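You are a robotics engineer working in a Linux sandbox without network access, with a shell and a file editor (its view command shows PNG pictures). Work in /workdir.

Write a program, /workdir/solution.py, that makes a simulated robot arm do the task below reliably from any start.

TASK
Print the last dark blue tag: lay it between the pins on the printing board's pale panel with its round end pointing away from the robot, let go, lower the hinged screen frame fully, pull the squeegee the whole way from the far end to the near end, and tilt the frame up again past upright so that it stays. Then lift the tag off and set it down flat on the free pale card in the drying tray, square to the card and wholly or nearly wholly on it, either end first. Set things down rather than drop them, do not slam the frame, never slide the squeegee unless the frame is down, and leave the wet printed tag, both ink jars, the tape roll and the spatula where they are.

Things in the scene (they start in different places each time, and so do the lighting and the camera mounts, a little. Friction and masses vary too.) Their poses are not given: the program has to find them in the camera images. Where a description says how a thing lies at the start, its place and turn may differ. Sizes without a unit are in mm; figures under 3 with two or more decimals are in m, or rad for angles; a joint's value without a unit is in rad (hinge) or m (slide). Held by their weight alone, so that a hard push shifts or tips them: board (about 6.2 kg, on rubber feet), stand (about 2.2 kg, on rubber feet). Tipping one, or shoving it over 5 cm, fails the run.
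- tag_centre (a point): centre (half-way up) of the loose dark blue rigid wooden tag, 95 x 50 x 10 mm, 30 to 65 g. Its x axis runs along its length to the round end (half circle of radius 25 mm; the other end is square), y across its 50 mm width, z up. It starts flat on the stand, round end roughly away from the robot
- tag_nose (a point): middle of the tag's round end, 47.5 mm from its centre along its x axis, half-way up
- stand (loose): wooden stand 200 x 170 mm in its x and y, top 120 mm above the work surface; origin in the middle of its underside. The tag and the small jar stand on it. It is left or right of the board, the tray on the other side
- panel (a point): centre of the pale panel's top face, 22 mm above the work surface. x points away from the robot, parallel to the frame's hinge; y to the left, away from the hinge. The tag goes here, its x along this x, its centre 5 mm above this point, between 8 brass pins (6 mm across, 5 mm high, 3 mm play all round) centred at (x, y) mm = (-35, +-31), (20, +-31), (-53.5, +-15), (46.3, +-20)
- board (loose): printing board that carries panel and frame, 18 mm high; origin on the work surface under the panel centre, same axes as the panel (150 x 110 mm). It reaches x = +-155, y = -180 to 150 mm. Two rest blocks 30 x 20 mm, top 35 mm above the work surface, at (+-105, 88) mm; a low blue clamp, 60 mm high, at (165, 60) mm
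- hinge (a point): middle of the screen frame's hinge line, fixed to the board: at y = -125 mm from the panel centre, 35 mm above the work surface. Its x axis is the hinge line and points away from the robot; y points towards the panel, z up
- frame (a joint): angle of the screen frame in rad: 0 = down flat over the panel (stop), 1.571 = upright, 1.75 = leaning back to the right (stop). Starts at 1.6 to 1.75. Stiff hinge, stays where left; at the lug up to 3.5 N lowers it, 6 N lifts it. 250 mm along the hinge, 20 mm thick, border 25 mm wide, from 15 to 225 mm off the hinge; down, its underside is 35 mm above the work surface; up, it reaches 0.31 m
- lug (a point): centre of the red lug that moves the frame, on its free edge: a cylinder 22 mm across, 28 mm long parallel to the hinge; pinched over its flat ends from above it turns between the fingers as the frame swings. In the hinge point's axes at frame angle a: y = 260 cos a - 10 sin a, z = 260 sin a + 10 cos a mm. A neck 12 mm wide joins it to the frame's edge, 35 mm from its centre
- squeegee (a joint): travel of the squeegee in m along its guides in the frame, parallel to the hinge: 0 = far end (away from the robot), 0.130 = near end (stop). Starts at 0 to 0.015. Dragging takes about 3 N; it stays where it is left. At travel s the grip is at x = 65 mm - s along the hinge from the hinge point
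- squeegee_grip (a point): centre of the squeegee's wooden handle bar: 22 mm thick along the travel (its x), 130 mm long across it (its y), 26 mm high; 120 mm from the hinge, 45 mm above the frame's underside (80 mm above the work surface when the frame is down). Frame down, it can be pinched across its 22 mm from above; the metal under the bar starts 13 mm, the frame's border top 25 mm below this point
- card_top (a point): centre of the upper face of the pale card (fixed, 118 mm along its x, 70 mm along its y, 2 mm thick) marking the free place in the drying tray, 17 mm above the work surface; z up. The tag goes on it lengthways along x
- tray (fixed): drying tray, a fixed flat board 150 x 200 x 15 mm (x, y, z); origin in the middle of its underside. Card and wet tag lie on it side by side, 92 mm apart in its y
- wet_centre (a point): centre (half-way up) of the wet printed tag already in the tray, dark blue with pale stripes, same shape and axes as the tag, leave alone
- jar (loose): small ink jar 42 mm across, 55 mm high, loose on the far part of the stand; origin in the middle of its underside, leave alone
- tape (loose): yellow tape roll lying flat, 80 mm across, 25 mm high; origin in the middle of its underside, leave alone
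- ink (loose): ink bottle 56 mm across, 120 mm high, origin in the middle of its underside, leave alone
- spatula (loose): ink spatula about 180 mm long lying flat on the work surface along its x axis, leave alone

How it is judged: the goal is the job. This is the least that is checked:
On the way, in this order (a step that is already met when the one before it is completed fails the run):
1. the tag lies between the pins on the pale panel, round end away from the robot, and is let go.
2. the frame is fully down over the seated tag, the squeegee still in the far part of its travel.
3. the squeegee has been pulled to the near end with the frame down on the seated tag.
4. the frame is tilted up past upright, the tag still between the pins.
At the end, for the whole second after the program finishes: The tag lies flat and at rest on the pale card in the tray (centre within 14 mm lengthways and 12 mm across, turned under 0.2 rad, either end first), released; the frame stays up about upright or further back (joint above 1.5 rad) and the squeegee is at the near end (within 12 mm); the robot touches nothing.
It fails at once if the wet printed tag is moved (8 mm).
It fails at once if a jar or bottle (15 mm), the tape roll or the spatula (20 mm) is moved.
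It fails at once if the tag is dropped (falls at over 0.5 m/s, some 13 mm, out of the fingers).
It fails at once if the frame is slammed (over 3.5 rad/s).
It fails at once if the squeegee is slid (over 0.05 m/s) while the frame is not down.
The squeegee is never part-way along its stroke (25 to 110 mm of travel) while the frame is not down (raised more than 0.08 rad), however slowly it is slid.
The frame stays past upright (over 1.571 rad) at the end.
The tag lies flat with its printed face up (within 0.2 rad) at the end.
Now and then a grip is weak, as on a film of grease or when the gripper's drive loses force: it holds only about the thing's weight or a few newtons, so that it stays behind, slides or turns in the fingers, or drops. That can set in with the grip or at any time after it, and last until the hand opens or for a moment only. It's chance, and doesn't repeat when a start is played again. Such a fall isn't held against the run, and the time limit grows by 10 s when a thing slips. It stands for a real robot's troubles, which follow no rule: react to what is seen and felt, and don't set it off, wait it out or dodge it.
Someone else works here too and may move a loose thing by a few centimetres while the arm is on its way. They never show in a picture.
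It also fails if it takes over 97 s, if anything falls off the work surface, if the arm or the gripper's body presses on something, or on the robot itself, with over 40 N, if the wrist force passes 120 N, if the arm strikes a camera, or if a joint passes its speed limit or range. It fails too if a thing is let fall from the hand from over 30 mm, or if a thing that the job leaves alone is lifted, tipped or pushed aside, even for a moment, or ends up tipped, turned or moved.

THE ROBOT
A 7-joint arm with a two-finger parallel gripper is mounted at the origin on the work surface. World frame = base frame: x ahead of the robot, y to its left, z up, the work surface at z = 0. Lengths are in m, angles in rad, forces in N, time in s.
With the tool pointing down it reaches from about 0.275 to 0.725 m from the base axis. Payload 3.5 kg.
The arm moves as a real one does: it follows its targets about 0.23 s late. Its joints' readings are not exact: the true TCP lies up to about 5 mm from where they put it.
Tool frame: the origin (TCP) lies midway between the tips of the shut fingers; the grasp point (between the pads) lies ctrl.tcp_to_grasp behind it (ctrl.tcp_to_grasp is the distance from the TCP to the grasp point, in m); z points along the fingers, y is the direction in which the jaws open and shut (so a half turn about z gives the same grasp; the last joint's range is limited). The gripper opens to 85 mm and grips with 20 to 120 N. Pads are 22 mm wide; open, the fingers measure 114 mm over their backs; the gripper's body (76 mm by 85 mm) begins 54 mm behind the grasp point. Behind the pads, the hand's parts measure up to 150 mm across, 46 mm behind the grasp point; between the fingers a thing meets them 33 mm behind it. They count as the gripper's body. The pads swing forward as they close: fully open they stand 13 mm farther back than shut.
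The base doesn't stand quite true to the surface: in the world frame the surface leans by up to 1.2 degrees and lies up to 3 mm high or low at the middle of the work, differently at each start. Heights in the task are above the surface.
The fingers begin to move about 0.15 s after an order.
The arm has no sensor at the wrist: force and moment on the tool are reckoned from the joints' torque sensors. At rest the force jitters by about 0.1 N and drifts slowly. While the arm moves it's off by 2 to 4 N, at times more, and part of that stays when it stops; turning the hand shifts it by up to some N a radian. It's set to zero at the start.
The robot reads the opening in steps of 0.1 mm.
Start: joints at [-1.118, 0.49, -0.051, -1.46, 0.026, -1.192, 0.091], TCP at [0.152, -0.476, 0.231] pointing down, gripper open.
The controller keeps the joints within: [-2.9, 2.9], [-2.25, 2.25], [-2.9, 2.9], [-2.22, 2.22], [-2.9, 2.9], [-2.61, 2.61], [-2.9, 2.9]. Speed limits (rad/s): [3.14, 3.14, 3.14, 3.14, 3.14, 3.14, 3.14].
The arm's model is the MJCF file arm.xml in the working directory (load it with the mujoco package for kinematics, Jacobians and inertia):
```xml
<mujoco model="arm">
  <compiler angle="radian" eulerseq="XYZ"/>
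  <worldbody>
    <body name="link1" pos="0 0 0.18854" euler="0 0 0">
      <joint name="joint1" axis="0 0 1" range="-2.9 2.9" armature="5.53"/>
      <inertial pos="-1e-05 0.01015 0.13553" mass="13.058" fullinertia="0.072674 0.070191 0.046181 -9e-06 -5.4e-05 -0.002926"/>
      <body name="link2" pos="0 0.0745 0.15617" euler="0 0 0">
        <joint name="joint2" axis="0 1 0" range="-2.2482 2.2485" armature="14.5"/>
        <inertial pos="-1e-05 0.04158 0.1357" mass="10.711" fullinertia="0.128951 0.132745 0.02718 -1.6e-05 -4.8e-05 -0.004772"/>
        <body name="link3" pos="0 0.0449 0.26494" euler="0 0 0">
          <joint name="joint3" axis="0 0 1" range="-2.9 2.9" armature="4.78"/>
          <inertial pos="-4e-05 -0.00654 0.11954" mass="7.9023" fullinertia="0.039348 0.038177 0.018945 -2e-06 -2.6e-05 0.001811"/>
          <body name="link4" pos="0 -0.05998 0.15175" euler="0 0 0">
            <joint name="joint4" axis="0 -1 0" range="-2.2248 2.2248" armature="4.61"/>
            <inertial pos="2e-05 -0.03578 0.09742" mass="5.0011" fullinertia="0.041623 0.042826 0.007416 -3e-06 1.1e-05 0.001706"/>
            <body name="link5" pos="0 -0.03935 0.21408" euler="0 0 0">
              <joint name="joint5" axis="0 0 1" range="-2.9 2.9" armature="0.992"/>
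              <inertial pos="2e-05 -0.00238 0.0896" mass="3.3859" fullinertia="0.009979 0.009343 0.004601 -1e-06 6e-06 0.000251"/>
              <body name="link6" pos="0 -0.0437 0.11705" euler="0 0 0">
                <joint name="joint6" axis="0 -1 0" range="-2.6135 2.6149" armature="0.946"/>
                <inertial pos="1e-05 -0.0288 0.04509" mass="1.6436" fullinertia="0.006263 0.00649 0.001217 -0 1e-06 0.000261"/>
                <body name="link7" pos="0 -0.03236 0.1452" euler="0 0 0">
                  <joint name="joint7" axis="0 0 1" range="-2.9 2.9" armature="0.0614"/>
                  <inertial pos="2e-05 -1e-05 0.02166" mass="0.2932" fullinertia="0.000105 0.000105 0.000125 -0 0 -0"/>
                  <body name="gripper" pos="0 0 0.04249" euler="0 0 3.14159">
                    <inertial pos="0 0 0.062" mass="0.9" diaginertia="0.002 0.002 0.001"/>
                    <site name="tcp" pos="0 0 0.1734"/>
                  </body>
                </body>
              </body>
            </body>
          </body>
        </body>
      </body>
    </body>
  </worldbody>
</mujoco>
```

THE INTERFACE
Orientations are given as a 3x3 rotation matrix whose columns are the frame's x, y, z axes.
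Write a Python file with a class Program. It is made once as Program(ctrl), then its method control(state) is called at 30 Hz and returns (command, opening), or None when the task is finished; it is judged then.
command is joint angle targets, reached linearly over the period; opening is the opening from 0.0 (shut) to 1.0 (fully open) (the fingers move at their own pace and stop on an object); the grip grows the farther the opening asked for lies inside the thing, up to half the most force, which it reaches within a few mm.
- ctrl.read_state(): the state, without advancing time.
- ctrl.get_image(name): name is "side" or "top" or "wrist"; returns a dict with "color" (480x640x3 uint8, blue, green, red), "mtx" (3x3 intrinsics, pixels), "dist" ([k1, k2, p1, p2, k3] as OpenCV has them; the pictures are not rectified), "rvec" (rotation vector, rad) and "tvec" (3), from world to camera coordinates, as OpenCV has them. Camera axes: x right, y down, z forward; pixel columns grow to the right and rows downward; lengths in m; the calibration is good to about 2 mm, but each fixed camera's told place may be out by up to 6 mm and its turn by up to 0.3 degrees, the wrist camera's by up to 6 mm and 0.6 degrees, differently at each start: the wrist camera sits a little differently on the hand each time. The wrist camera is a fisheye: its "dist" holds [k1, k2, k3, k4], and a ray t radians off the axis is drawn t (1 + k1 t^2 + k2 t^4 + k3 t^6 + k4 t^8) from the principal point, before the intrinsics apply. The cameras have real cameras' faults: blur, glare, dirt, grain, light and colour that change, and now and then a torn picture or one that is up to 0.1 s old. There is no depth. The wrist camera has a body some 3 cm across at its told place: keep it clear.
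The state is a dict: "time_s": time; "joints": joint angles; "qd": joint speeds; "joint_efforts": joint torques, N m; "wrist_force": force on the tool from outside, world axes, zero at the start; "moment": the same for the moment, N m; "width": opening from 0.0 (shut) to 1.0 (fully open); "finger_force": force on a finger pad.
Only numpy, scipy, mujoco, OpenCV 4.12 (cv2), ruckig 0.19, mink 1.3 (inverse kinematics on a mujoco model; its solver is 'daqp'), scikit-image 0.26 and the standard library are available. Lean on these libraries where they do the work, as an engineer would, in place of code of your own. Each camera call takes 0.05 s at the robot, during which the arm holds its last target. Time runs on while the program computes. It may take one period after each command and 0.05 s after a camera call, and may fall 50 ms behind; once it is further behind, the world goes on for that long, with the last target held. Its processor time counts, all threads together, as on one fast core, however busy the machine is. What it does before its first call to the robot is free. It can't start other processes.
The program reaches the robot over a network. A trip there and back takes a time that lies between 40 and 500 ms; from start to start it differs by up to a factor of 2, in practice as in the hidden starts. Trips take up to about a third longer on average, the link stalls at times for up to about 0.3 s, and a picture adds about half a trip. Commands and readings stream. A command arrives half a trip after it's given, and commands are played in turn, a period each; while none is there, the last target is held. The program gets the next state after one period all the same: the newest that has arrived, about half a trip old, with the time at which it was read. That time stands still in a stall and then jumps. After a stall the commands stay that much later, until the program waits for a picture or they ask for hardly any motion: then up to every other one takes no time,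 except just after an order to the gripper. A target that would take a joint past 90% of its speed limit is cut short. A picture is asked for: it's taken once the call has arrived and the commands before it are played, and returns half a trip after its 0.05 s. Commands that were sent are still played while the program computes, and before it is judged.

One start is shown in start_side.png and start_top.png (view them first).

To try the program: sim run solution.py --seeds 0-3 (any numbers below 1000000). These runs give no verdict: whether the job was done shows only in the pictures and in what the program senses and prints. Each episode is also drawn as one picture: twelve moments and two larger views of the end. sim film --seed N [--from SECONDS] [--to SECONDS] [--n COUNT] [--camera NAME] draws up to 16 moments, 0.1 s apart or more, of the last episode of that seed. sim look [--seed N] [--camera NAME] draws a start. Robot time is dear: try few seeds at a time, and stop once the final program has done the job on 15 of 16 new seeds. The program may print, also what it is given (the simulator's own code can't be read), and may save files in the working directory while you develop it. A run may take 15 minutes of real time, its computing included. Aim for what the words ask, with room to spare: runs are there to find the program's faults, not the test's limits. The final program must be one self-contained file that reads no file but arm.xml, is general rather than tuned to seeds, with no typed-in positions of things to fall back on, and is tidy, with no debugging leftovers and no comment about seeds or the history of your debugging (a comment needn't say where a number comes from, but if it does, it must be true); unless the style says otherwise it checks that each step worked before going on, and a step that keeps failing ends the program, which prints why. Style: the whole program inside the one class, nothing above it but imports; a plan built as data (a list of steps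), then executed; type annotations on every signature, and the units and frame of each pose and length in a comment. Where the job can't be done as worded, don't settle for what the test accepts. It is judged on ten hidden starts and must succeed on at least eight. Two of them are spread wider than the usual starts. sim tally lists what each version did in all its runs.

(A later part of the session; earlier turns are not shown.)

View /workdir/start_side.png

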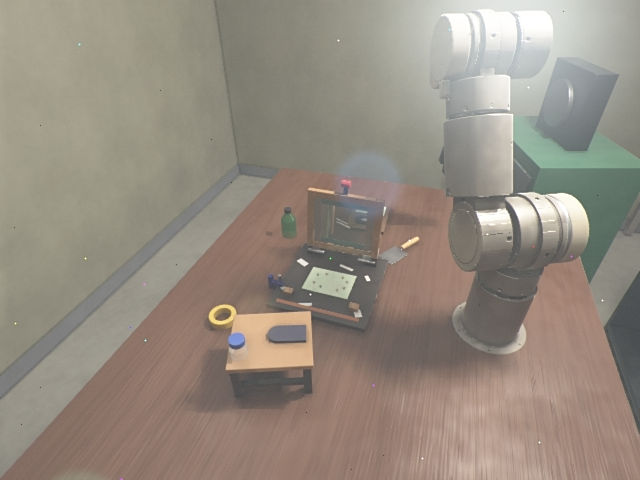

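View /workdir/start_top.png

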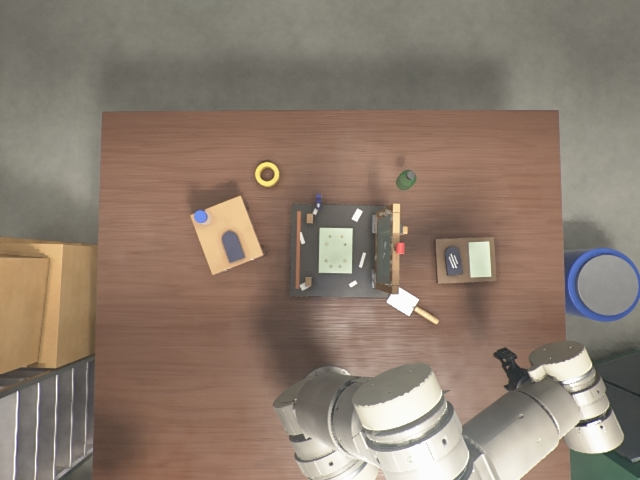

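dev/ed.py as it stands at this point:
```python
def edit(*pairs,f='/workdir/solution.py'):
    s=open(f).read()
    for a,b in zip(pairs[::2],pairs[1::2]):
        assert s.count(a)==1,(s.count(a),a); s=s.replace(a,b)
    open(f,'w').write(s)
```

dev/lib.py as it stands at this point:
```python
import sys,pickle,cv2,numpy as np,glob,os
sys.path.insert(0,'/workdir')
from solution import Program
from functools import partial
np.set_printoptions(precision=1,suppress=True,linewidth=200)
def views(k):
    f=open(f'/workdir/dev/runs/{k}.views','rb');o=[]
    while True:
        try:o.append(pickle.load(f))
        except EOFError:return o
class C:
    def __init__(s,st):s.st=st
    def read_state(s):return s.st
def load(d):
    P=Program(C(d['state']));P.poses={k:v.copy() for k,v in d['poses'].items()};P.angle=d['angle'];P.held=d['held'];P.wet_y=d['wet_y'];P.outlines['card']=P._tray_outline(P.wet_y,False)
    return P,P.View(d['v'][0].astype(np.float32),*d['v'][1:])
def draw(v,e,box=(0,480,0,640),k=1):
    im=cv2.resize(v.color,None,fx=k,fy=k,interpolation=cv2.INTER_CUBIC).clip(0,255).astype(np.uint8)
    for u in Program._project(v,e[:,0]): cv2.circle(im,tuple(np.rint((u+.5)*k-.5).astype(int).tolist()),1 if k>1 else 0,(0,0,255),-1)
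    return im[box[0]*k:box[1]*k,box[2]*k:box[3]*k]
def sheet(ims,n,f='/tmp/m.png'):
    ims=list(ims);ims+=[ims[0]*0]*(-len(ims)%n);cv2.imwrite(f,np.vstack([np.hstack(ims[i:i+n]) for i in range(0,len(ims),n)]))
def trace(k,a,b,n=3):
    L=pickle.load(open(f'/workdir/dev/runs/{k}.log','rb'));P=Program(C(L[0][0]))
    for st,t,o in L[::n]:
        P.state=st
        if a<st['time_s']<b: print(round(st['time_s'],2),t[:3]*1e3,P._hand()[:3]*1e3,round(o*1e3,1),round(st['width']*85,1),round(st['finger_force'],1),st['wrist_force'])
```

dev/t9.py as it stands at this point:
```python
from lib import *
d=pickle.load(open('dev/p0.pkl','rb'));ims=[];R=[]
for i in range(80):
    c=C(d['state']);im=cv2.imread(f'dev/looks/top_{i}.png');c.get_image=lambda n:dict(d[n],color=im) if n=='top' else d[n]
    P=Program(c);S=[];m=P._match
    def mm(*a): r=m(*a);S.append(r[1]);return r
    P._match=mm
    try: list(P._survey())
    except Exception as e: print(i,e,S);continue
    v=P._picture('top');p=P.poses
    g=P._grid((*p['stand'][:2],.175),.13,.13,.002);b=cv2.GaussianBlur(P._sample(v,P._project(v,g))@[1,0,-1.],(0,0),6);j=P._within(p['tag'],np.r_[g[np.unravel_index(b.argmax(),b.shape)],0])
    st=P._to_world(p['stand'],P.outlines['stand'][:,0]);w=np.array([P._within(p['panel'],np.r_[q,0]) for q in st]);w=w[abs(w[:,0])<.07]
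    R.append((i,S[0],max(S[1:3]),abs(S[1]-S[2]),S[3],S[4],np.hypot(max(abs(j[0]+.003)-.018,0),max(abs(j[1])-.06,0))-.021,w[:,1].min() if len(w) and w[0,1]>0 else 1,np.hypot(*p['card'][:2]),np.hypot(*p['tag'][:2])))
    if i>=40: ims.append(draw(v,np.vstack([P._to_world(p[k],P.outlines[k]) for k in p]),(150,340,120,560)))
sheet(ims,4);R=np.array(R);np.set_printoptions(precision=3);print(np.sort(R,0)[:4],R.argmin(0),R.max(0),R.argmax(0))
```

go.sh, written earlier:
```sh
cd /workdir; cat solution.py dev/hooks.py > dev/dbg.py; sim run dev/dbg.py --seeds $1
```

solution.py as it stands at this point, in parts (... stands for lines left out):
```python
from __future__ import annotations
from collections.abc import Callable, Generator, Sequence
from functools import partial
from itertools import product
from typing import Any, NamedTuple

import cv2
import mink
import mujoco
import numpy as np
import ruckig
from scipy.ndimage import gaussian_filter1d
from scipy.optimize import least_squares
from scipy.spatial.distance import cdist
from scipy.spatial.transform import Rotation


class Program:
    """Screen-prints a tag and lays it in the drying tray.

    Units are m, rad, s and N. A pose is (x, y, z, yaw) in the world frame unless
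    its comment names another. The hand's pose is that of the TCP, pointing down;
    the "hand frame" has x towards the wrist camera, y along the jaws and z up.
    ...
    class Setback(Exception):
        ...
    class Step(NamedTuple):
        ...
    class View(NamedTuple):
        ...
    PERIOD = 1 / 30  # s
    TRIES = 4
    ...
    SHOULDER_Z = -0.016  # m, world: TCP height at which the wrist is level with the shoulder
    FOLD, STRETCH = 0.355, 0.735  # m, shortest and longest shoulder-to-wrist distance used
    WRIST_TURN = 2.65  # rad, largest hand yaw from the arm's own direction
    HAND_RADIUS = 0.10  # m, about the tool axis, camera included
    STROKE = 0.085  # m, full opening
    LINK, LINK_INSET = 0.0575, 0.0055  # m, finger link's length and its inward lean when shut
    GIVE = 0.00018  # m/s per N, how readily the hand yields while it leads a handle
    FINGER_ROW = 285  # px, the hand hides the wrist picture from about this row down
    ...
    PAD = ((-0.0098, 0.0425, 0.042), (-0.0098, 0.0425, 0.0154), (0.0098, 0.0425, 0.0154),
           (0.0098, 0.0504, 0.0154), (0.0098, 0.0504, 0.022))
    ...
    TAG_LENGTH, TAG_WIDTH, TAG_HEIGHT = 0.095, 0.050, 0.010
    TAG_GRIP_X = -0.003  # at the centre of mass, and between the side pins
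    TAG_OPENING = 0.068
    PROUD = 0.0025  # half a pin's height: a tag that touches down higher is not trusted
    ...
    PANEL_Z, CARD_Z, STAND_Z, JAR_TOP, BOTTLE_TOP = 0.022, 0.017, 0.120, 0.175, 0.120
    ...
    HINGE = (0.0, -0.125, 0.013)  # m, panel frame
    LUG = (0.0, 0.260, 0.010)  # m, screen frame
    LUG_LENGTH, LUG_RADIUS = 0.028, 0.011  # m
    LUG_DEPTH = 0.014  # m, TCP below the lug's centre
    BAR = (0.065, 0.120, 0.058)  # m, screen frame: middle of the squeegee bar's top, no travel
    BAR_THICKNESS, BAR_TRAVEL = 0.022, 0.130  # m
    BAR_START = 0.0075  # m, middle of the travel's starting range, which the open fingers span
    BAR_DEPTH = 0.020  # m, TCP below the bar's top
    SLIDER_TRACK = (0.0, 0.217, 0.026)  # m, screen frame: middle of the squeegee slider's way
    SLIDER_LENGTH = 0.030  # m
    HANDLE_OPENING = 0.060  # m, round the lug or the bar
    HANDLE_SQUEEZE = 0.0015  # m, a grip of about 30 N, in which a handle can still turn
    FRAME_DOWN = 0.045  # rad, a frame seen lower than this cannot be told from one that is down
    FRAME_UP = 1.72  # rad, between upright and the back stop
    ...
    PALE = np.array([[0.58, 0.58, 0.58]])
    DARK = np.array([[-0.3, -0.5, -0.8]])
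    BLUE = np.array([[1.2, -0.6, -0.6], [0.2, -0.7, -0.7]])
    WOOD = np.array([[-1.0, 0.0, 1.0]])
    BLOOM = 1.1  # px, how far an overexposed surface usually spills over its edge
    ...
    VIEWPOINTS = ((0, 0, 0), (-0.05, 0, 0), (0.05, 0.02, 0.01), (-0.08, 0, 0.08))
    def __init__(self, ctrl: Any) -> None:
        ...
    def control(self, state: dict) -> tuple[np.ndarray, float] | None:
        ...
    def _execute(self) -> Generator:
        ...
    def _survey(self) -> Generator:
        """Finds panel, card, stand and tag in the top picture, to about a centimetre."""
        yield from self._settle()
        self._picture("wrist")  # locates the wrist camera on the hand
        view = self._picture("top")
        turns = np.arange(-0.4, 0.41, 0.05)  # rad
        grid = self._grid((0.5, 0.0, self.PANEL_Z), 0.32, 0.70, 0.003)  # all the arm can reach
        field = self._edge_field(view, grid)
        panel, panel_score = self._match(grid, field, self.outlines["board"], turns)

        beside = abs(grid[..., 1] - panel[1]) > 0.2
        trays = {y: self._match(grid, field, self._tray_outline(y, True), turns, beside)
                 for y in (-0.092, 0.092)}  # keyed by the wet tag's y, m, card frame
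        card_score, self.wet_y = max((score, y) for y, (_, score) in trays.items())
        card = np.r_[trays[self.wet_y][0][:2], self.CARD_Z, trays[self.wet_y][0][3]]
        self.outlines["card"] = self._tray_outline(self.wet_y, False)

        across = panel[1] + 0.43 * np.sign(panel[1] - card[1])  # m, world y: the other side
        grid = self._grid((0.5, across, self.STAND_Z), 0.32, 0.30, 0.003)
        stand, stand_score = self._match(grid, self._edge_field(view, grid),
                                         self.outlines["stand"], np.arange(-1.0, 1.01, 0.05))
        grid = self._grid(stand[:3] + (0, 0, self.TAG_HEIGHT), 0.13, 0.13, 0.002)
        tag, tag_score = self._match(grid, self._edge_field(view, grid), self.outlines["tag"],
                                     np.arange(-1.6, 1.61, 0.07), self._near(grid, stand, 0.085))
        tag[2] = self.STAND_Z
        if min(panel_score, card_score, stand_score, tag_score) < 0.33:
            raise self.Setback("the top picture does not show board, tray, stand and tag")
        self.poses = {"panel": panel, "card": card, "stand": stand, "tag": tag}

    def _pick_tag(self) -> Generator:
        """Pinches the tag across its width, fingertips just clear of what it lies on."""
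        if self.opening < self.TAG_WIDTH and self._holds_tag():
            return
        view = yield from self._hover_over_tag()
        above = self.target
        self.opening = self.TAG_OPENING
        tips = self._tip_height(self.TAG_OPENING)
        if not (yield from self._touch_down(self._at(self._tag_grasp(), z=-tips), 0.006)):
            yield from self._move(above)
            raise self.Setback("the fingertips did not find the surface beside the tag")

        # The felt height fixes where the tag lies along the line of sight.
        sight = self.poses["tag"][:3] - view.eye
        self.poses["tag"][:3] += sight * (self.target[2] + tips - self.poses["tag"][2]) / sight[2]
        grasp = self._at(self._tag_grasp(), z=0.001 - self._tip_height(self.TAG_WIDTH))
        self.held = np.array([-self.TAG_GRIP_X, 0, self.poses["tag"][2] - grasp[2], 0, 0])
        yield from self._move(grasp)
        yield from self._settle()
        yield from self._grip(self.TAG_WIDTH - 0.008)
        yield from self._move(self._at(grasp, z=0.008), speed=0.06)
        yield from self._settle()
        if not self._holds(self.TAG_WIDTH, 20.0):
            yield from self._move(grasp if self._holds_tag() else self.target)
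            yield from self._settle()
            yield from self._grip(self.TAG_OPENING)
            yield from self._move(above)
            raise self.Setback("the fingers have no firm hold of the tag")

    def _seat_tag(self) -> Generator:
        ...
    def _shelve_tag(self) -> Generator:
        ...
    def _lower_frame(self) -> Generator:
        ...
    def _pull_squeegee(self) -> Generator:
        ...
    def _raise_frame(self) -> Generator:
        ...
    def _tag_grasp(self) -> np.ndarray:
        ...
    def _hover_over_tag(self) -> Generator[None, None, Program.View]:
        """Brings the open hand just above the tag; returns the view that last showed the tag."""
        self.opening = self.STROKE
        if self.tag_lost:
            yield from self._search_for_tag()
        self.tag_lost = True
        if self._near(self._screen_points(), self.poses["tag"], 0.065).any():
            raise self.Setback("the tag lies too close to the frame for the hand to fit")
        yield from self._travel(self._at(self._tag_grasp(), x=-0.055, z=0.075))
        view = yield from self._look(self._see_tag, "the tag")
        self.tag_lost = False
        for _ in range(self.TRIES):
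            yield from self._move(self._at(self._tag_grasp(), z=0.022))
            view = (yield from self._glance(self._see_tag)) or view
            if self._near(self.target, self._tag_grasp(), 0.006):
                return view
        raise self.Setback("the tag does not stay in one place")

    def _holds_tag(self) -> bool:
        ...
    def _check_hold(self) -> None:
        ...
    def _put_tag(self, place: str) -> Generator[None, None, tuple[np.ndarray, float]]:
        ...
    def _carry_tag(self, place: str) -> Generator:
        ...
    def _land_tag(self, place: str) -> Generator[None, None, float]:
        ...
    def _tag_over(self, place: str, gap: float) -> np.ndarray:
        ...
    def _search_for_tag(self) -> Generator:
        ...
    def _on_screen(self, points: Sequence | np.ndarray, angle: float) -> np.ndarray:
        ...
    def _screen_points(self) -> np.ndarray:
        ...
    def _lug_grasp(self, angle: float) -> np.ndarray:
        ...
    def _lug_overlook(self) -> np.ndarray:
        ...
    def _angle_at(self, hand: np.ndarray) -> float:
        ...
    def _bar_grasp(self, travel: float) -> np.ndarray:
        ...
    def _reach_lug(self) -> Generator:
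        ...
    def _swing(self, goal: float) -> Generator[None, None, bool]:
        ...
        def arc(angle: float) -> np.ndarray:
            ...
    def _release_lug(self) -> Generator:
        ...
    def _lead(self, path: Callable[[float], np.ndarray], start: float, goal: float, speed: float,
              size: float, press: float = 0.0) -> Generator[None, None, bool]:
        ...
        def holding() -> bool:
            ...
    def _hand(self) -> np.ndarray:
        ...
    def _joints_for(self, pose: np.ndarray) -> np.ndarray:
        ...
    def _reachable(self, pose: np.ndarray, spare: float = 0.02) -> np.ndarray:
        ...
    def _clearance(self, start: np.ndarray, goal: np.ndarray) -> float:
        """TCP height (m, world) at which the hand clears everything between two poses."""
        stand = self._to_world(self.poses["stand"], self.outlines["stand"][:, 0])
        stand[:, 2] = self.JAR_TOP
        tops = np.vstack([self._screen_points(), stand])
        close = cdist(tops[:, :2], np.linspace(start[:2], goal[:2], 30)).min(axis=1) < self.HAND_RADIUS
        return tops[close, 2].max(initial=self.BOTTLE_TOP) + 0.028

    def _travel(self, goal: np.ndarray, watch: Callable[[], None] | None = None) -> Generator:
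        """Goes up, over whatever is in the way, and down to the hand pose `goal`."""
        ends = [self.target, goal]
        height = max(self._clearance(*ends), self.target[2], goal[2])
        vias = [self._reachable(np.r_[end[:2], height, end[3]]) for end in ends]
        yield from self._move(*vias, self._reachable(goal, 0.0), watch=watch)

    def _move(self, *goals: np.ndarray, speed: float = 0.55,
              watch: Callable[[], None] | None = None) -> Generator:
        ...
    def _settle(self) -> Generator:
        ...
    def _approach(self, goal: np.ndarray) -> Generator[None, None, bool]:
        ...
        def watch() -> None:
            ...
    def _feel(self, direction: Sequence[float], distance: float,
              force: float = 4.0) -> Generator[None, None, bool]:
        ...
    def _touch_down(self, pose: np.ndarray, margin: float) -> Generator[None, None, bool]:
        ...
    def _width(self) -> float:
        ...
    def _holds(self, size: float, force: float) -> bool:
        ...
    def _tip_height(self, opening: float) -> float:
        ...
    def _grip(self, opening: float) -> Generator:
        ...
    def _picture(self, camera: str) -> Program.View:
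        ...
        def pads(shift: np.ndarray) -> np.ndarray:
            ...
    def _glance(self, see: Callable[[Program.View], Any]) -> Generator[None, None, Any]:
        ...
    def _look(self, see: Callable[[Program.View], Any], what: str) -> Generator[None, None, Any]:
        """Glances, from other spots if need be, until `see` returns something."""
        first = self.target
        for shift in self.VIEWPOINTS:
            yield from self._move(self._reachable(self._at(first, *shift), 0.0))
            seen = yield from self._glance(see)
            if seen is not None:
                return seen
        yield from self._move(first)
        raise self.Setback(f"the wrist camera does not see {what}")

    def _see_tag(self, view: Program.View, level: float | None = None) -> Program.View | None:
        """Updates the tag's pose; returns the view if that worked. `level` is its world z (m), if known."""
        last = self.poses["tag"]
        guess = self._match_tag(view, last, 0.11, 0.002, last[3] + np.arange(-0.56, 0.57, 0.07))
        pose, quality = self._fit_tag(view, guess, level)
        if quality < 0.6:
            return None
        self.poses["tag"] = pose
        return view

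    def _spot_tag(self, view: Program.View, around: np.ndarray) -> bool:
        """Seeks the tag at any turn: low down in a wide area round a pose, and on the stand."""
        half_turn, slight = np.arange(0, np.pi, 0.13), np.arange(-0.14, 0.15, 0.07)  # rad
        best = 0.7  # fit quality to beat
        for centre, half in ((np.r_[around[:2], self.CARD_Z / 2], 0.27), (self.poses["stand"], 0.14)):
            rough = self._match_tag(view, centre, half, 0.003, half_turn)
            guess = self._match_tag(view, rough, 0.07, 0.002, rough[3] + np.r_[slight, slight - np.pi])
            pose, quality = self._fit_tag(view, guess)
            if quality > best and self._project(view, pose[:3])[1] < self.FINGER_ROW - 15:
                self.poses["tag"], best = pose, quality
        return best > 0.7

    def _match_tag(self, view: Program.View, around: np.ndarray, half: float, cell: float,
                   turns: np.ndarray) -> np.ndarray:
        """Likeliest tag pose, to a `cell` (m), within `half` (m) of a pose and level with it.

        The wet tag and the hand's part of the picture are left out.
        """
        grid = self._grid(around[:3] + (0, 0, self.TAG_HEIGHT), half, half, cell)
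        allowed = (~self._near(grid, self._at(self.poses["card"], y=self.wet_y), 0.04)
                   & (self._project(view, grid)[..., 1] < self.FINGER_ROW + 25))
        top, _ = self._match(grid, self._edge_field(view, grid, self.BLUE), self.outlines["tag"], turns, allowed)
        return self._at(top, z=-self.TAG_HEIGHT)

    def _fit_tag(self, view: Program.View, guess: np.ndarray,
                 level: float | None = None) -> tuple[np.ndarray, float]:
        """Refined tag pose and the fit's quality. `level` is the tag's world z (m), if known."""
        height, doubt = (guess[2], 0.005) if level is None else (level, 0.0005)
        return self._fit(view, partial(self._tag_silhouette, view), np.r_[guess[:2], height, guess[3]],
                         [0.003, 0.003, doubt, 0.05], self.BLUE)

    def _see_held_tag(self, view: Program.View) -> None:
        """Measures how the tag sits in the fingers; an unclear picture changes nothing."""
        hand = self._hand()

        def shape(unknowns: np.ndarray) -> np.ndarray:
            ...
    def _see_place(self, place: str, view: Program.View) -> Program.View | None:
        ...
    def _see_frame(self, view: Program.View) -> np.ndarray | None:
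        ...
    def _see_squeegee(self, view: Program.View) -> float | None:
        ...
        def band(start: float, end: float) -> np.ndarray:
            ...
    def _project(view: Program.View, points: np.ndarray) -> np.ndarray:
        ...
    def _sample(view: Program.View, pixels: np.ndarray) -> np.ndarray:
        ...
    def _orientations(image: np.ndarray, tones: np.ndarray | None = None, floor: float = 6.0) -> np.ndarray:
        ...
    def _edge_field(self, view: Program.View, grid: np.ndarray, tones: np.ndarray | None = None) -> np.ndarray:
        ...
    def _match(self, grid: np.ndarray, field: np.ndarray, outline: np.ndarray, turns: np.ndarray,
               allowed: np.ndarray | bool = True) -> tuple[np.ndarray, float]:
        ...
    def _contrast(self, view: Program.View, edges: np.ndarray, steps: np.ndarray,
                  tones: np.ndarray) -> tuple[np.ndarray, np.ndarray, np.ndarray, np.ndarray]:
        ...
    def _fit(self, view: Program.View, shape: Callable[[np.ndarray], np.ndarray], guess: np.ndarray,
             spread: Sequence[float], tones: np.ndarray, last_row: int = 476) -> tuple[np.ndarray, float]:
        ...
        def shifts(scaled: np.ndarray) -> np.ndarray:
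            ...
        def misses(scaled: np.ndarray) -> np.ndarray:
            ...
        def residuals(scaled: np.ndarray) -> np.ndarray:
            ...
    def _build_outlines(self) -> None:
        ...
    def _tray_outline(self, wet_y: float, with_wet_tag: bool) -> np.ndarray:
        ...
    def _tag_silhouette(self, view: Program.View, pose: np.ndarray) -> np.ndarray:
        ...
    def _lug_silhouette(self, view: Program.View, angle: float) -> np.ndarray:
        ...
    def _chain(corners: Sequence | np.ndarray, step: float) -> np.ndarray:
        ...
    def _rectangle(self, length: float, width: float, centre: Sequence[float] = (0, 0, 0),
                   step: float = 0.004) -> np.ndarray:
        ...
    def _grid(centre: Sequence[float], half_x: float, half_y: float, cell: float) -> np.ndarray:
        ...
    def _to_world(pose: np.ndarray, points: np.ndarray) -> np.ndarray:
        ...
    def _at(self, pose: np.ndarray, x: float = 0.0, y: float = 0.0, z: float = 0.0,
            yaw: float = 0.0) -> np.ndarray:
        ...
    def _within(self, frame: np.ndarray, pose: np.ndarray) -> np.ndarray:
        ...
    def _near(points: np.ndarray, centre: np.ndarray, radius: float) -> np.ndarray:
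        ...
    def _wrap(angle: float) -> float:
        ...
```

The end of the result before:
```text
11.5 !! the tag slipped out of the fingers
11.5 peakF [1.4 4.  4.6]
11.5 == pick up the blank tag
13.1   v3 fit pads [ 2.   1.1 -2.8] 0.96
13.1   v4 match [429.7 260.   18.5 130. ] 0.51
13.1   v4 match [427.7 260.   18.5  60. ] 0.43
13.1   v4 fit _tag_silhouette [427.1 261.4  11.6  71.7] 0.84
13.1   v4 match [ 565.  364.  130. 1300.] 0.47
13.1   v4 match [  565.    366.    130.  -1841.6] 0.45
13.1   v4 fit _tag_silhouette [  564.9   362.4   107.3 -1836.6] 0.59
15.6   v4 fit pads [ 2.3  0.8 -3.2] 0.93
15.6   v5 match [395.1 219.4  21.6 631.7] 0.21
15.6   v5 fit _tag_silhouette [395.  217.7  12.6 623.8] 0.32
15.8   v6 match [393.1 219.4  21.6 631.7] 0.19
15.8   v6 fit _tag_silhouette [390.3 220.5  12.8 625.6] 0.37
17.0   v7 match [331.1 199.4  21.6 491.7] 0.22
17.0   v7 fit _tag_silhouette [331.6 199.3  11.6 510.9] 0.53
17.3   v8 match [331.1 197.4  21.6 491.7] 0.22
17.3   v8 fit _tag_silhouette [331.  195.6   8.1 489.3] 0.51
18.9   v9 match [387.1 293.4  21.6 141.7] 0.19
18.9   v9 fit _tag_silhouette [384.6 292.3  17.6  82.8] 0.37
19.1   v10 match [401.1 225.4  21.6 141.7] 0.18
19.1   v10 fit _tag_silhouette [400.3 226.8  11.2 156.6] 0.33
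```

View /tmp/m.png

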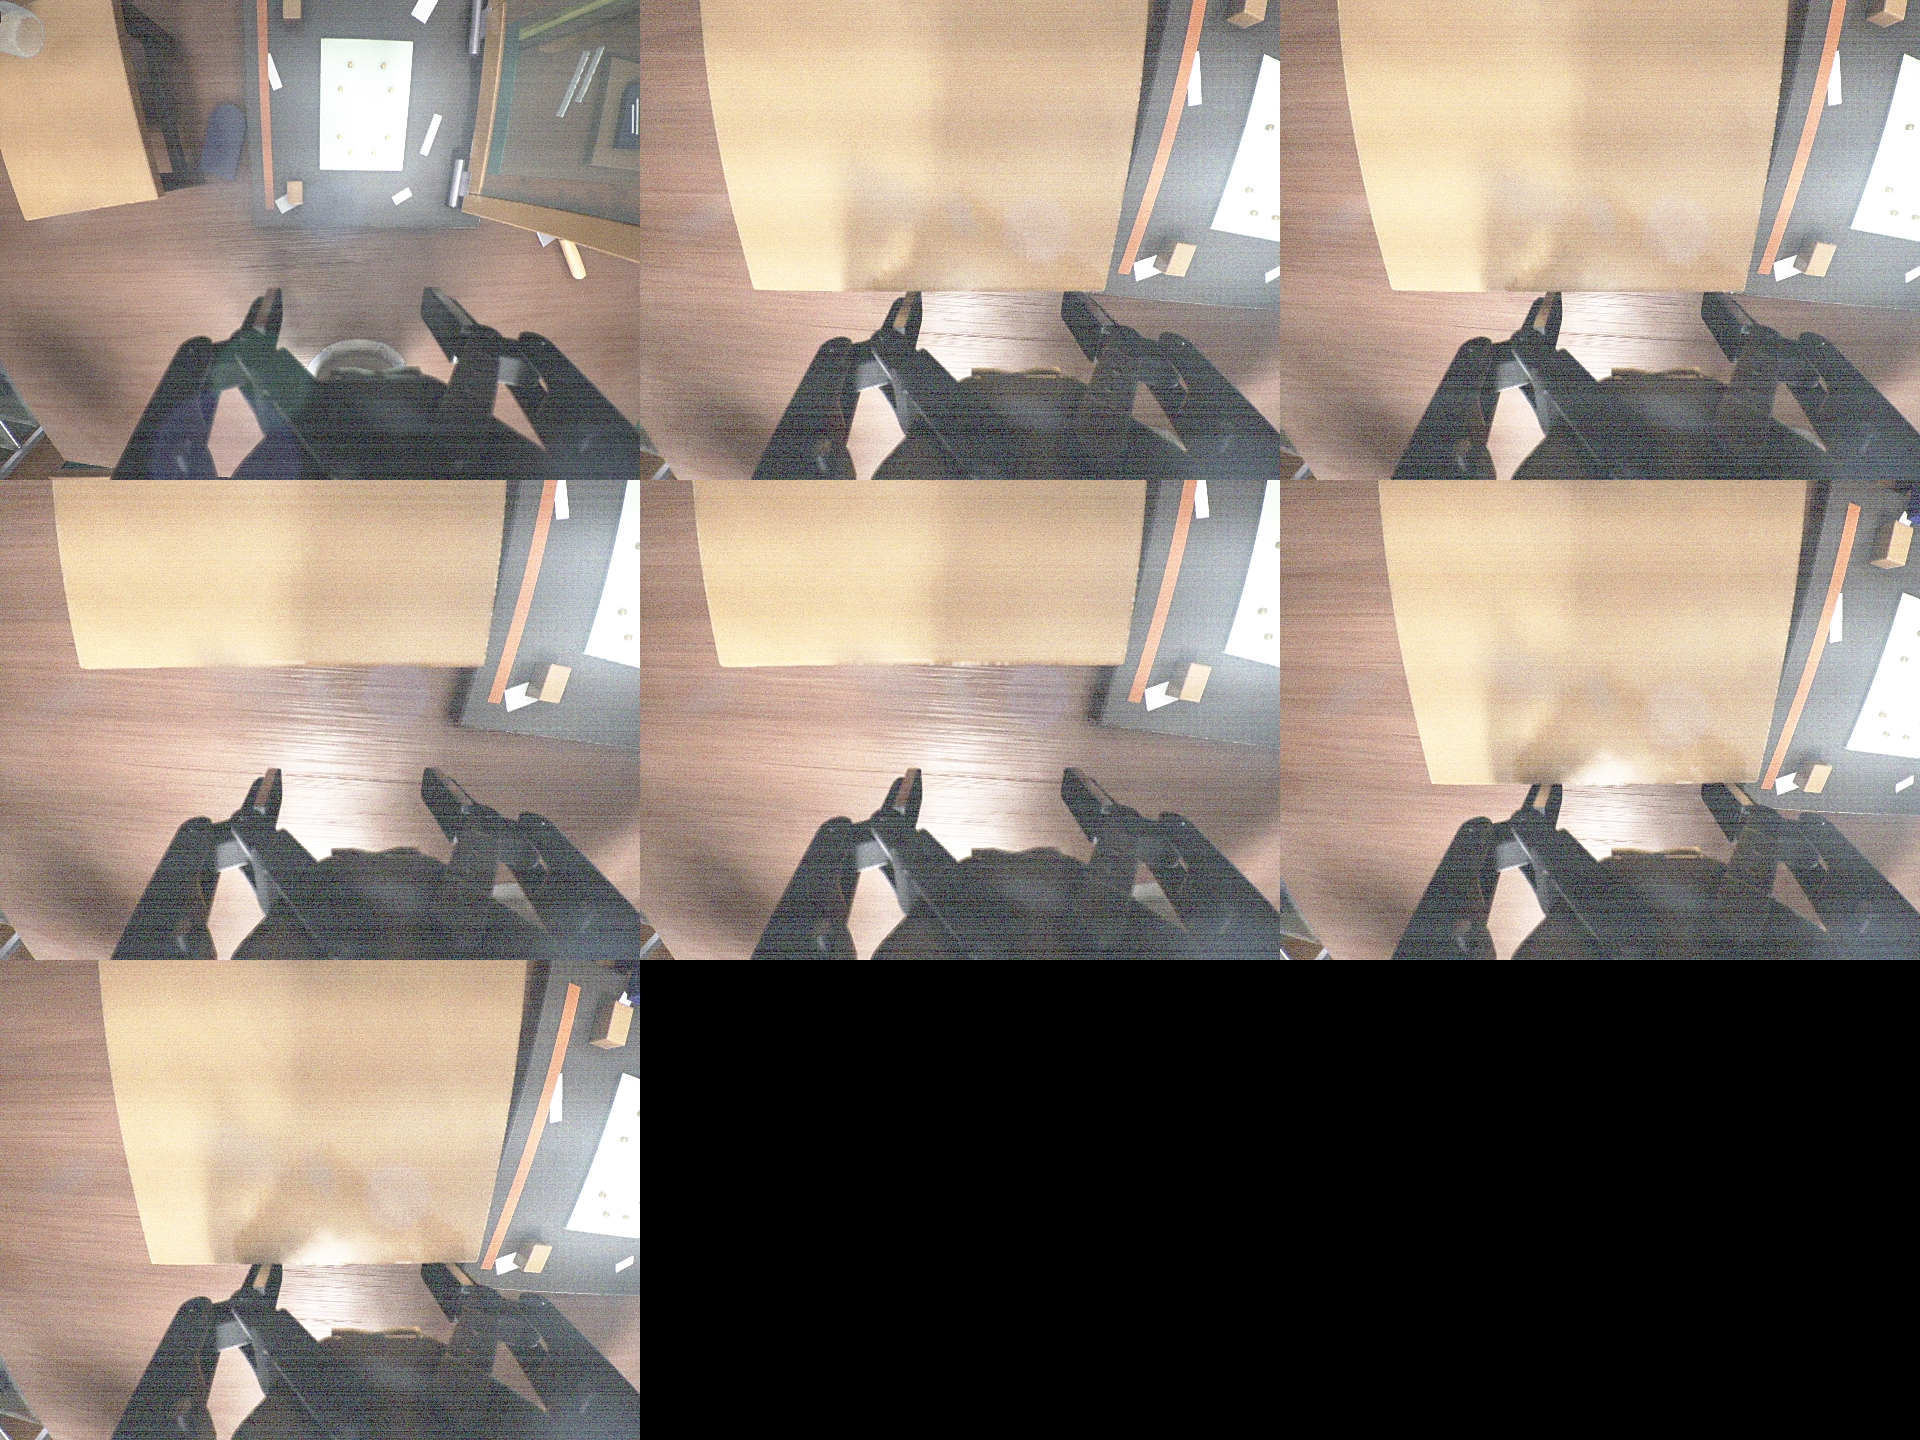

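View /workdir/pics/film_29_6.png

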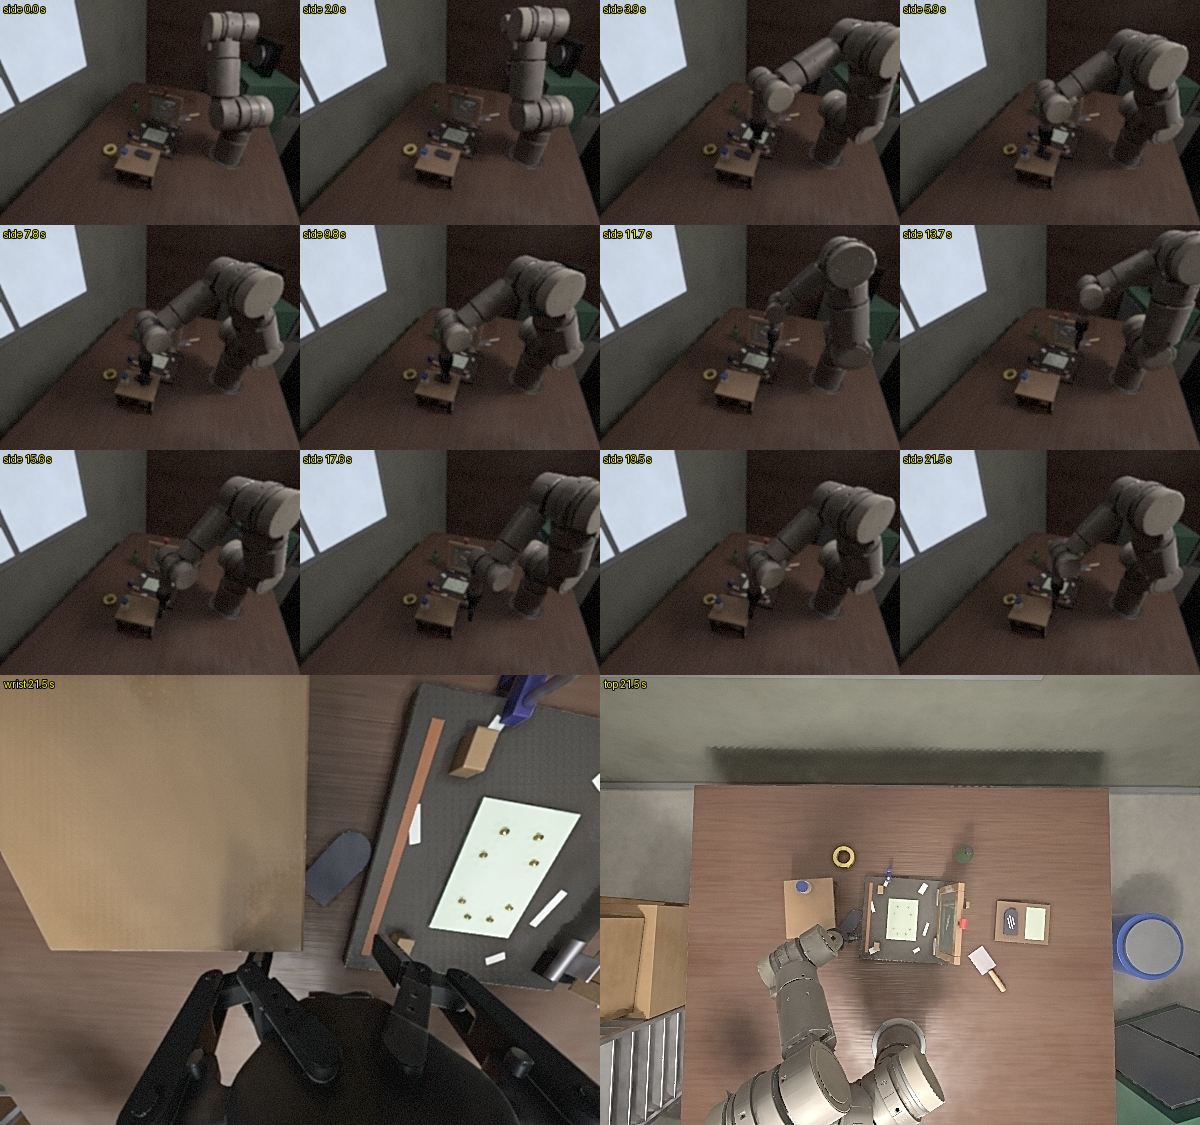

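```bash
cd /workdir/dev; python - <<'E'
from ed import edit
s=open('../solution.py').read()
def between(a,b): return s[s.index(a):s.index(b)]
edit(between('    def _spot_tag(','    def _fit_tag('),
'''    def _spot_tag(self, view: Program.View, around: np.ndarray) -> bool:
        """Seeks the tag among the bluest patches: low down round a pose, and on the stand."""
        best = 1.2  # sum of match score and fit quality to beat
        found = False
        for centre, half, count in ((np.r_[around[:2], self.CARD_Z / 2], 0.27, 4), (self.poses["stand"], 0.1, 2)):
            grid = self._grid(centre[:3] + (0, 0, self.TAG_HEIGHT), half, half, 0.003)
            blue = self._sample(view, self._project(view, grid)) @ self.BLUE[0]
            patches = (gaussian_filter(blue, 5) - gaussian_filter(blue, 12)) * self._may_hold_tag(view, grid)
            for peak in peak_local_max(patches, min_distance=15, num_peaks=count, exclude_border=False):
                spot = grid[tuple(peak)] - (0, 0, self.TAG_HEIGHT)
                guess, score = self._match_tag(view, spot, 0.08, np.arange(-np.pi, np.pi, 0.1))
                pose, quality = self._fit_tag(view, guess)
                if score + quality > best:
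                    self.poses["tag"], best, found = pose, score + quality, True
        return found

    def _may_hold_tag(self, view: Program.View, grid: np.ndarray) -> np.ndarray:
        """Which grid points are neither on the wet tag nor behind the hand."""
        return (~self._near(grid, self._at(self.poses["card"], y=self.wet_y), 0.045)
                & (self._project(view, grid)[..., 1] < self.FINGER_ROW + 25))

    def _match_tag(self, view: Program.View, around: np.ndarray, half: float,
                   turns: np.ndarray) -> tuple[np.ndarray, float]:
        """Likeliest tag pose within `half` (m) of a pose and level with it, and its score."""
        grid = self._grid(around[:3] + (0, 0, self.TAG_HEIGHT), half, half, 0.002)
        top, score = self._match(grid, self._edge_field(view, grid, self.BLUE, floor=3.0),
                                 self.outlines["tag"], turns, self._may_hold_tag(view, grid))
        return self._at(top, z=-self.TAG_HEIGHT), score

''','guess = self._match_tag(view, last, 0.11, 0.002,','guess, score = self._match_tag(view, last, 0.11,',
'''        if quality < 0.6:
''','''        if score < 0.35 or quality < 0.6:
''',
'import gaussian_filter1d','import gaussian_filter, gaussian_filter1d',
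'import Rotation\n','import Rotation\nfrom skimage.feature import peak_local_max\n',
'''self._edge_field(view, grid), self.outlines["tag"],
''','''self._edge_field(view, grid, self.BLUE), self.outlines["tag"],
''',
'''        if self._near(self._screen_points(), self.poses["tag"], 0.065).any():
            raise self.Setback("the tag lies too close to the frame for the hand to fit")
        yield from self._travel(self._at(self._tag_grasp(), x=-0.055, z=0.075))
        view = yield from self._look(self._see_tag, "the tag")
        self.tag_lost = False
''','''        if not self._hand_fits(self._tag_grasp()):
            raise self.Setback("the tag lies too close to the frame or the stand for the hand to fit")
        overlook = self._at(self._tag_grasp(), x=-0.055, z=0.075)
        yield from self._travel(overlook if self._hand_fits(overlook) else self._at(self._tag_grasp(), z=0.075))
        view = yield from self._look(self._see_tag, "the tag")
        self.tag_lost, self.opening = False, self.TAG_OPENING
''',
'''        self.opening = self.TAG_OPENING
        tips =''','''        tips =''',
'''            yield from self._move(self._reachable(self._at(first, *shift), 0.0))
            seen =''','''            spot = self._reachable(self._at(first, *shift), 0.0)
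            if self._hand_fits(spot):
                yield from self._move(spot)
            seen =''',
'''    def _travel(''','''    def _hand_fits(self, pose: np.ndarray) -> bool:
        """Whether the hand at a pose is clear of the frame and of the rim of the stand's top."""
        rim = self._to_world(self.poses["stand"], self.outlines["stand"][:, 0])
        points = np.vstack([self._screen_points(), rim])
        x, y, z = self._to_world(np.r_[0, 0, 0, -pose[3]], points - pose[:3]).T  # m, hand frame
        return not ((abs(x) < 0.04) & (abs(y) < 0.065) & (z > 0.02)).any()

    def _travel(''',
'''        self._picture("wrist")  # locates the wrist camera on the hand
''','''        self._picture("wrist")  # helps to locate the wrist camera on the hand
''')
E
cd ..; cp -n dev/old/* dev/runs/; cat > dev/t10.py <<'E'
from lib import *
import time,re
for k,i in(('303_471',4),('303_471',5),('400_528',4),('354_498',4),('382_471',14),('285_420',2),('435_531',2),('361_594',2),('430_540',7),('430_540',9)):
    P,v=load(views(k)[i]);m,f=P._match_tag,P._fit_tag;L=[]
    def mm(*a): r=m(*a);L.append(round(r[1],2));return r
    def ff(*a): r=f(*a);L[-1]=(L[-1],round(float(r[1]),2));return r
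    P._match_tag,P._fit_tag=mm,ff;t=time.time();print(k,i,P._spot_tag(v,P.poses['tag']),P.poses['tag']*1e3,L,round(time.time()-t,2))
E
python dev/t10.py; python dev/t9.py;  rm dev/runs/*; echo "[]" > dev/inj; sh dev/go.sh 49,58,72; echo "[('seat',3.2,49.93,8)]" > dev/inj; sh dev/go.sh 6; grep -E "shape|feel|put|!!" dev/runs/303_47*.txt
```

```text
[[ 0.     0.586  0.367  0.061  0.738  0.686 -0.007  0.182  0.46   0.464]
 [ 1.     0.654  0.5    0.082  0.747  0.748  0.008  0.182  0.516  0.492]
 [ 2.     0.674  0.592  0.105  0.81   0.764  0.01   0.187  0.519  0.5  ]
 [ 3.     0.679  0.654  0.147  0.814  0.772  0.018  0.197  0.527  0.512]] [ 0  9  9  9 12  9 49 79 58 11] [79.     0.871  0.894  0.35   0.945  0.94   0.092  1.     0.729  0.699] [79  7 35  7 35 26 61  3 25 78]
seed 49: stopped at 5.32 s: the program stopped with an error, or used up its computing time (5.32 s, 1.38 s of it while the program computed)
  peaks (forces smoothed over 0.04 s; joint_speed as a share of its limit): {'wrist_N': 2.0, 'joint_speed': 0.63}
  printed:
    Traceback (most recent call last):
      File "/workdir/dev/dbg.py", line 1027, in control
        try: r=Real.control(s,st)
               ~~~~~~~~~~~~^^^^^^
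      File "/workdir/dev/dbg.py", line 143, in control
        next(self.run)
        ~~~~^^^^^^^^^^
      File "/workdir/dev/dbg.py", line 154, in _execute
        yield from step.action()
      File "/workdir/dev/dbg.py", line 1021, in wrap
        try: yield from st.action()
             ^^^^^^^^^^^^^^^^^^^^^^
      File "/workdir/dev/dbg.py", line 200, in _pick_tag
        view = yield from self._hover_over_tag()
               ^^^^^^^^^^^^^^^^^^^^^^^^^^^^^^^^^
      File "/workdir/dev/dbg.py", line 288, in _hover_over_tag
        view = yield from self._look(self._see_tag, "the tag")
               ^^^^^^^^^^^^^^^^^^^^^^^^^^^^^^^^^^^^^^^^^^^^^^^
      File "/workdir/dev/dbg.py", line 671, in _look
        seen = yield from self._glance(see)
               ^^^^^^^^^^^^^^^^^^^^^^^^^^^^
      File "/workdir/dev/dbg.py", line 661, in _glance
        seen = see(self._picture("wrist"))
      File "/workdir/dev/dbg.py", line 680, in _see_tag
        guess, score = self._match_tag(view, last, 0.11, last[3] + np.arange(-0.56, 0.57, 0.07))
                       ~~~~~~~~~~~~~~~^^^^^^^^^^^^^^^^^^^^^^^^^^^^^^^^^^^^^^^^^^^^^^^^^^^^^^^^^^
      File "/workdir/dev/dbg.py", line 712, in _match_tag
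        top, score = self._match(grid, self._edge_field(view, grid, self.BLUE, floor=3.0),
                                       ~~~~~~~~~~~~~~~~^^^^^^^^^^^^^^^^^^^^^^^^^^^^^^^^^^
    TypeError: Program._edge_field() got an unexpected keyword argument 'floor'
    /workdir/dev/runs/357_402
seed 58: stopped at 4.17 s: the program stopped with an error, or used up its computing time (4.17 s, 0.8 s of it while the program computed)
  peaks (forces smoothed over 0.04 s; joint_speed as a share of its limit): {'wrist_N': 1.87, 'joint_speed': 0.31}
  printed:
    Traceback (most recent call last):
      File "/workdir/dev/dbg.py", line 1027, in control
        try: r=Real.control(s,st)
               ~~~~~~~~~~~~^^^^^^
      File "/workdir/dev/dbg.py", line 143, in control
        next(self.run)
        ~~~~^^^^^^^^^^
      File "/workdir/dev/dbg.py", line 154, in _execute
        yield from step.action()
      File "/workdir/dev/dbg.py", line 1021, in wrap
        try: yield from st.action()
             ^^^^^^^^^^^^^^^^^^^^^^
      File "/workdir/dev/dbg.py", line 200, in _pick_tag
        view = yield from self._hover_over_tag()
               ^^^^^^^^^^^^^^^^^^^^^^^^^^^^^^^^^
      File "/workdir/dev/dbg.py", line 288, in _hover_over_tag
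        view = yield from self._look(self._see_tag, "the tag")
               ^^^^^^^^^^^^^^^^^^^^^^^^^^^^^^^^^^^^^^^^^^^^^^^
      File "/workdir/dev/dbg.py", line 671, in _look
        seen = yield from self._glance(see)
               ^^^^^^^^^^^^^^^^^^^^^^^^^^^^
      File "/workdir/dev/dbg.py", line 661, in _glance
        seen = see(self._picture("wrist"))
      File "/workdir/dev/dbg.py", line 680, in _see_tag
        guess, score = self._match_tag(view, last, 0.11, last[3] + np.arange(-0.56, 0.57, 0.07))
                       ~~~~~~~~~~~~~~~^^^^^^^^^^^^^^^^^^^^^^^^^^^^^^^^^^^^^^^^^^^^^^^^^^^^^^^^^^
      File "/workdir/dev/dbg.py", line 712, in _match_tag
        top, score = self._match(grid, self._edge_field(view, grid, self.BLUE, floor=3.0),
                                       ~~~~~~~~~~~~~~~~^^^^^^^^^^^^^^^^^^^^^^^^^^^^^^^^^^
    TypeError: Program._edge_field() got an unexpected keyword argument 'floor'
    /workdir/dev/runs/358_615
seed 72: stopped at 4.06 s: the program stopped with an error, or used up its computing time (4.06 s, 0.89 s of it while the program computed)
  peaks (forces smoothed over 0.04 s; joint_speed as a share of its limit): {'wrist_N': 1.87, 'joint_speed': 0.56}
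  printed:
    Traceback (most recent call last):
      File "/workdir/dev/dbg.py", line 1027, in control
        try: r=Real.control(s,st)
               ~~~~~~~~~~~~^^^^^^
      File "/workdir/dev/dbg.py", line 143, in control
        next(self.run)
        ~~~~^^^^^^^^^^
      File "/workdir/dev/dbg.py", line 154, in _execute
        yield from step.action()
      File "/workdir/dev/dbg.py", line 1021, in wrap
        try: yield from st.action()
             ^^^^^^^^^^^^^^^^^^^^^^
      File "/workdir/dev/dbg.py", line 200, in _pick_tag
        view = yield from self._hover_over_tag()
               ^^^^^^^^^^^^^^^^^^^^^^^^^^^^^^^^^
      File "/workdir/dev/dbg.py", line 288, in _hover_over_tag
        view = yield from self._look(self._see_tag, "the tag")
               ^^^^^^^^^^^^^^^^^^^^^^^^^^^^^^^^^^^^^^^^^^^^^^^
      File "/workdir/dev/dbg.py", line 671, in _look
        seen = yield from self._glance(see)
               ^^^^^^^^^^^^^^^^^^^^^^^^^^^^
      File "/workdir/dev/dbg.py", line 661, in _glance
        seen = see(self._picture("wrist"))
      File "/workdir/dev/dbg.py", line 680, in _see_tag
        guess, score = self._match_tag(view, last, 0.11, last[3] + np.arange(-0.56, 0.57, 0.07))
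                       ~~~~~~~~~~~~~~~^^^^^^^^^^^^^^^^^^^^^^^^^^^^^^^^^^^^^^^^^^^^^^^^^^^^^^^^^^
      File "/workdir/dev/dbg.py", line 712, in _match_tag
        top, score = self._match(grid, self._edge_field(view, grid, self.BLUE, floor=3.0),
                                       ~~~~~~~~~~~~~~~~^^^^^^^^^^^^^^^^^^^^^^^^^^^^^^^^^^
    TypeError: Program._edge_field() got an unexpected keyword argument 'floor'
    /workdir/dev/runs/327_597
seed 49 drawn, picture: /workdir/pics/film_32_49.png
seed 58 drawn, picture: /workdir/pics/film_32_58.png
seed 72 drawn, picture: /workdir/pics/film_32_72.png
3 run
seed 6: stopped at 4.67 s: the program stopped with an error, or used up its computing time (4.67 s, 0.85 s of it while the program computed)
  peaks (forces smoothed over 0.04 s; joint_speed as a share of its limit): {'wrist_N': 2.04, 'joint_speed': 0.6}
  printed:
    Traceback (most recent call last):
      File "/workdir/dev/dbg.py", line 1027, in control
        try: r=Real.control(s,st)
               ~~~~~~~~~~~~^^^^^^
      File "/workdir/dev/dbg.py", line 143, in control
        next(self.run)
        ~~~~^^^^^^^^^^
      File "/workdir/dev/dbg.py", line 154, in _execute
        yield from step.action()
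      File "/workdir/dev/dbg.py", line 1021, in wrap
        try: yield from st.action()
             ^^^^^^^^^^^^^^^^^^^^^^
      File "/workdir/dev/dbg.py", line 200, in _pick_tag
        view = yield from self._hover_over_tag()
               ^^^^^^^^^^^^^^^^^^^^^^^^^^^^^^^^^
      File "/workdir/dev/dbg.py", line 288, in _hover_over_tag
        view = yield from self._look(self._see_tag, "the tag")
               ^^^^^^^^^^^^^^^^^^^^^^^^^^^^^^^^^^^^^^^^^^^^^^^
      File "/workdir/dev/dbg.py", line 671, in _look
        seen = yield from self._glance(see)
               ^^^^^^^^^^^^^^^^^^^^^^^^^^^^
      File "/workdir/dev/dbg.py", line 661, in _glance
        seen = see(self._picture("wrist"))
      File "/workdir/dev/dbg.py", line 680, in _see_tag
        guess, score = self._match_tag(view, last, 0.11, last[3] + np.arange(-0.56, 0.57, 0.07))
                       ~~~~~~~~~~~~~~~^^^^^^^^^^^^^^^^^^^^^^^^^^^^^^^^^^^^^^^^^^^^^^^^^^^^^^^^^^
      File "/workdir/dev/dbg.py", line 712, in _match_tag
        top, score = self._match(grid, self._edge_field(view, grid, self.BLUE, floor=3.0),
                                       ~~~~~~~~~~~~~~~~^^^^^^^^^^^^^^^^^^^^^^^^^^^^^^^^^^
    TypeError: Program._edge_field() got an unexpected keyword argument 'floor'
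    /workdir/dev/runs/303_471
seed 6 drawn, picture: /workdir/pics/film_33_6.png
1 run
Traceback (most recent call last):
  File "/workdir/dev/t10.py", line 7, in <module>
    P._match_tag,P._fit_tag=mm,ff;t=time.time();print(k,i,P._spot_tag(v,P.poses['tag']),P.poses['tag']*1e3,L,round(time.time()-t,2))
                                                          ~~~~~~~~~~~^^^^^^^^^^^^^^^^^^
  File "/workdir/solution.py", line 697, in _spot_tag
    guess, score = self._match_tag(view, spot, 0.08, np.arange(-np.pi, np.pi, 0.1))
                   ~~~~~~~~~~~~~~~^^^^^^^^^^^^^^^^^^^^^^^^^^^^^^^^^^^^^^^^^^^^^^^^^
  File "/workdir/dev/t10.py", line 5, in mm
    def mm(*a): r=m(*a);L.append(round(r[1],2));return r
                  ~^^^^
  File "/workdir/solution.py", line 712, in _match_tag
    top, score = self._match(grid, self._edge_field(view, grid, self.BLUE, floor=3.0),
                                   ~~~~~~~~~~~~~~~~^^^^^^^^^^^^^^^^^^^^^^^^^^^^^^^^^^
TypeError: Program._edge_field() got an unexpected keyword argument 'floor'
```

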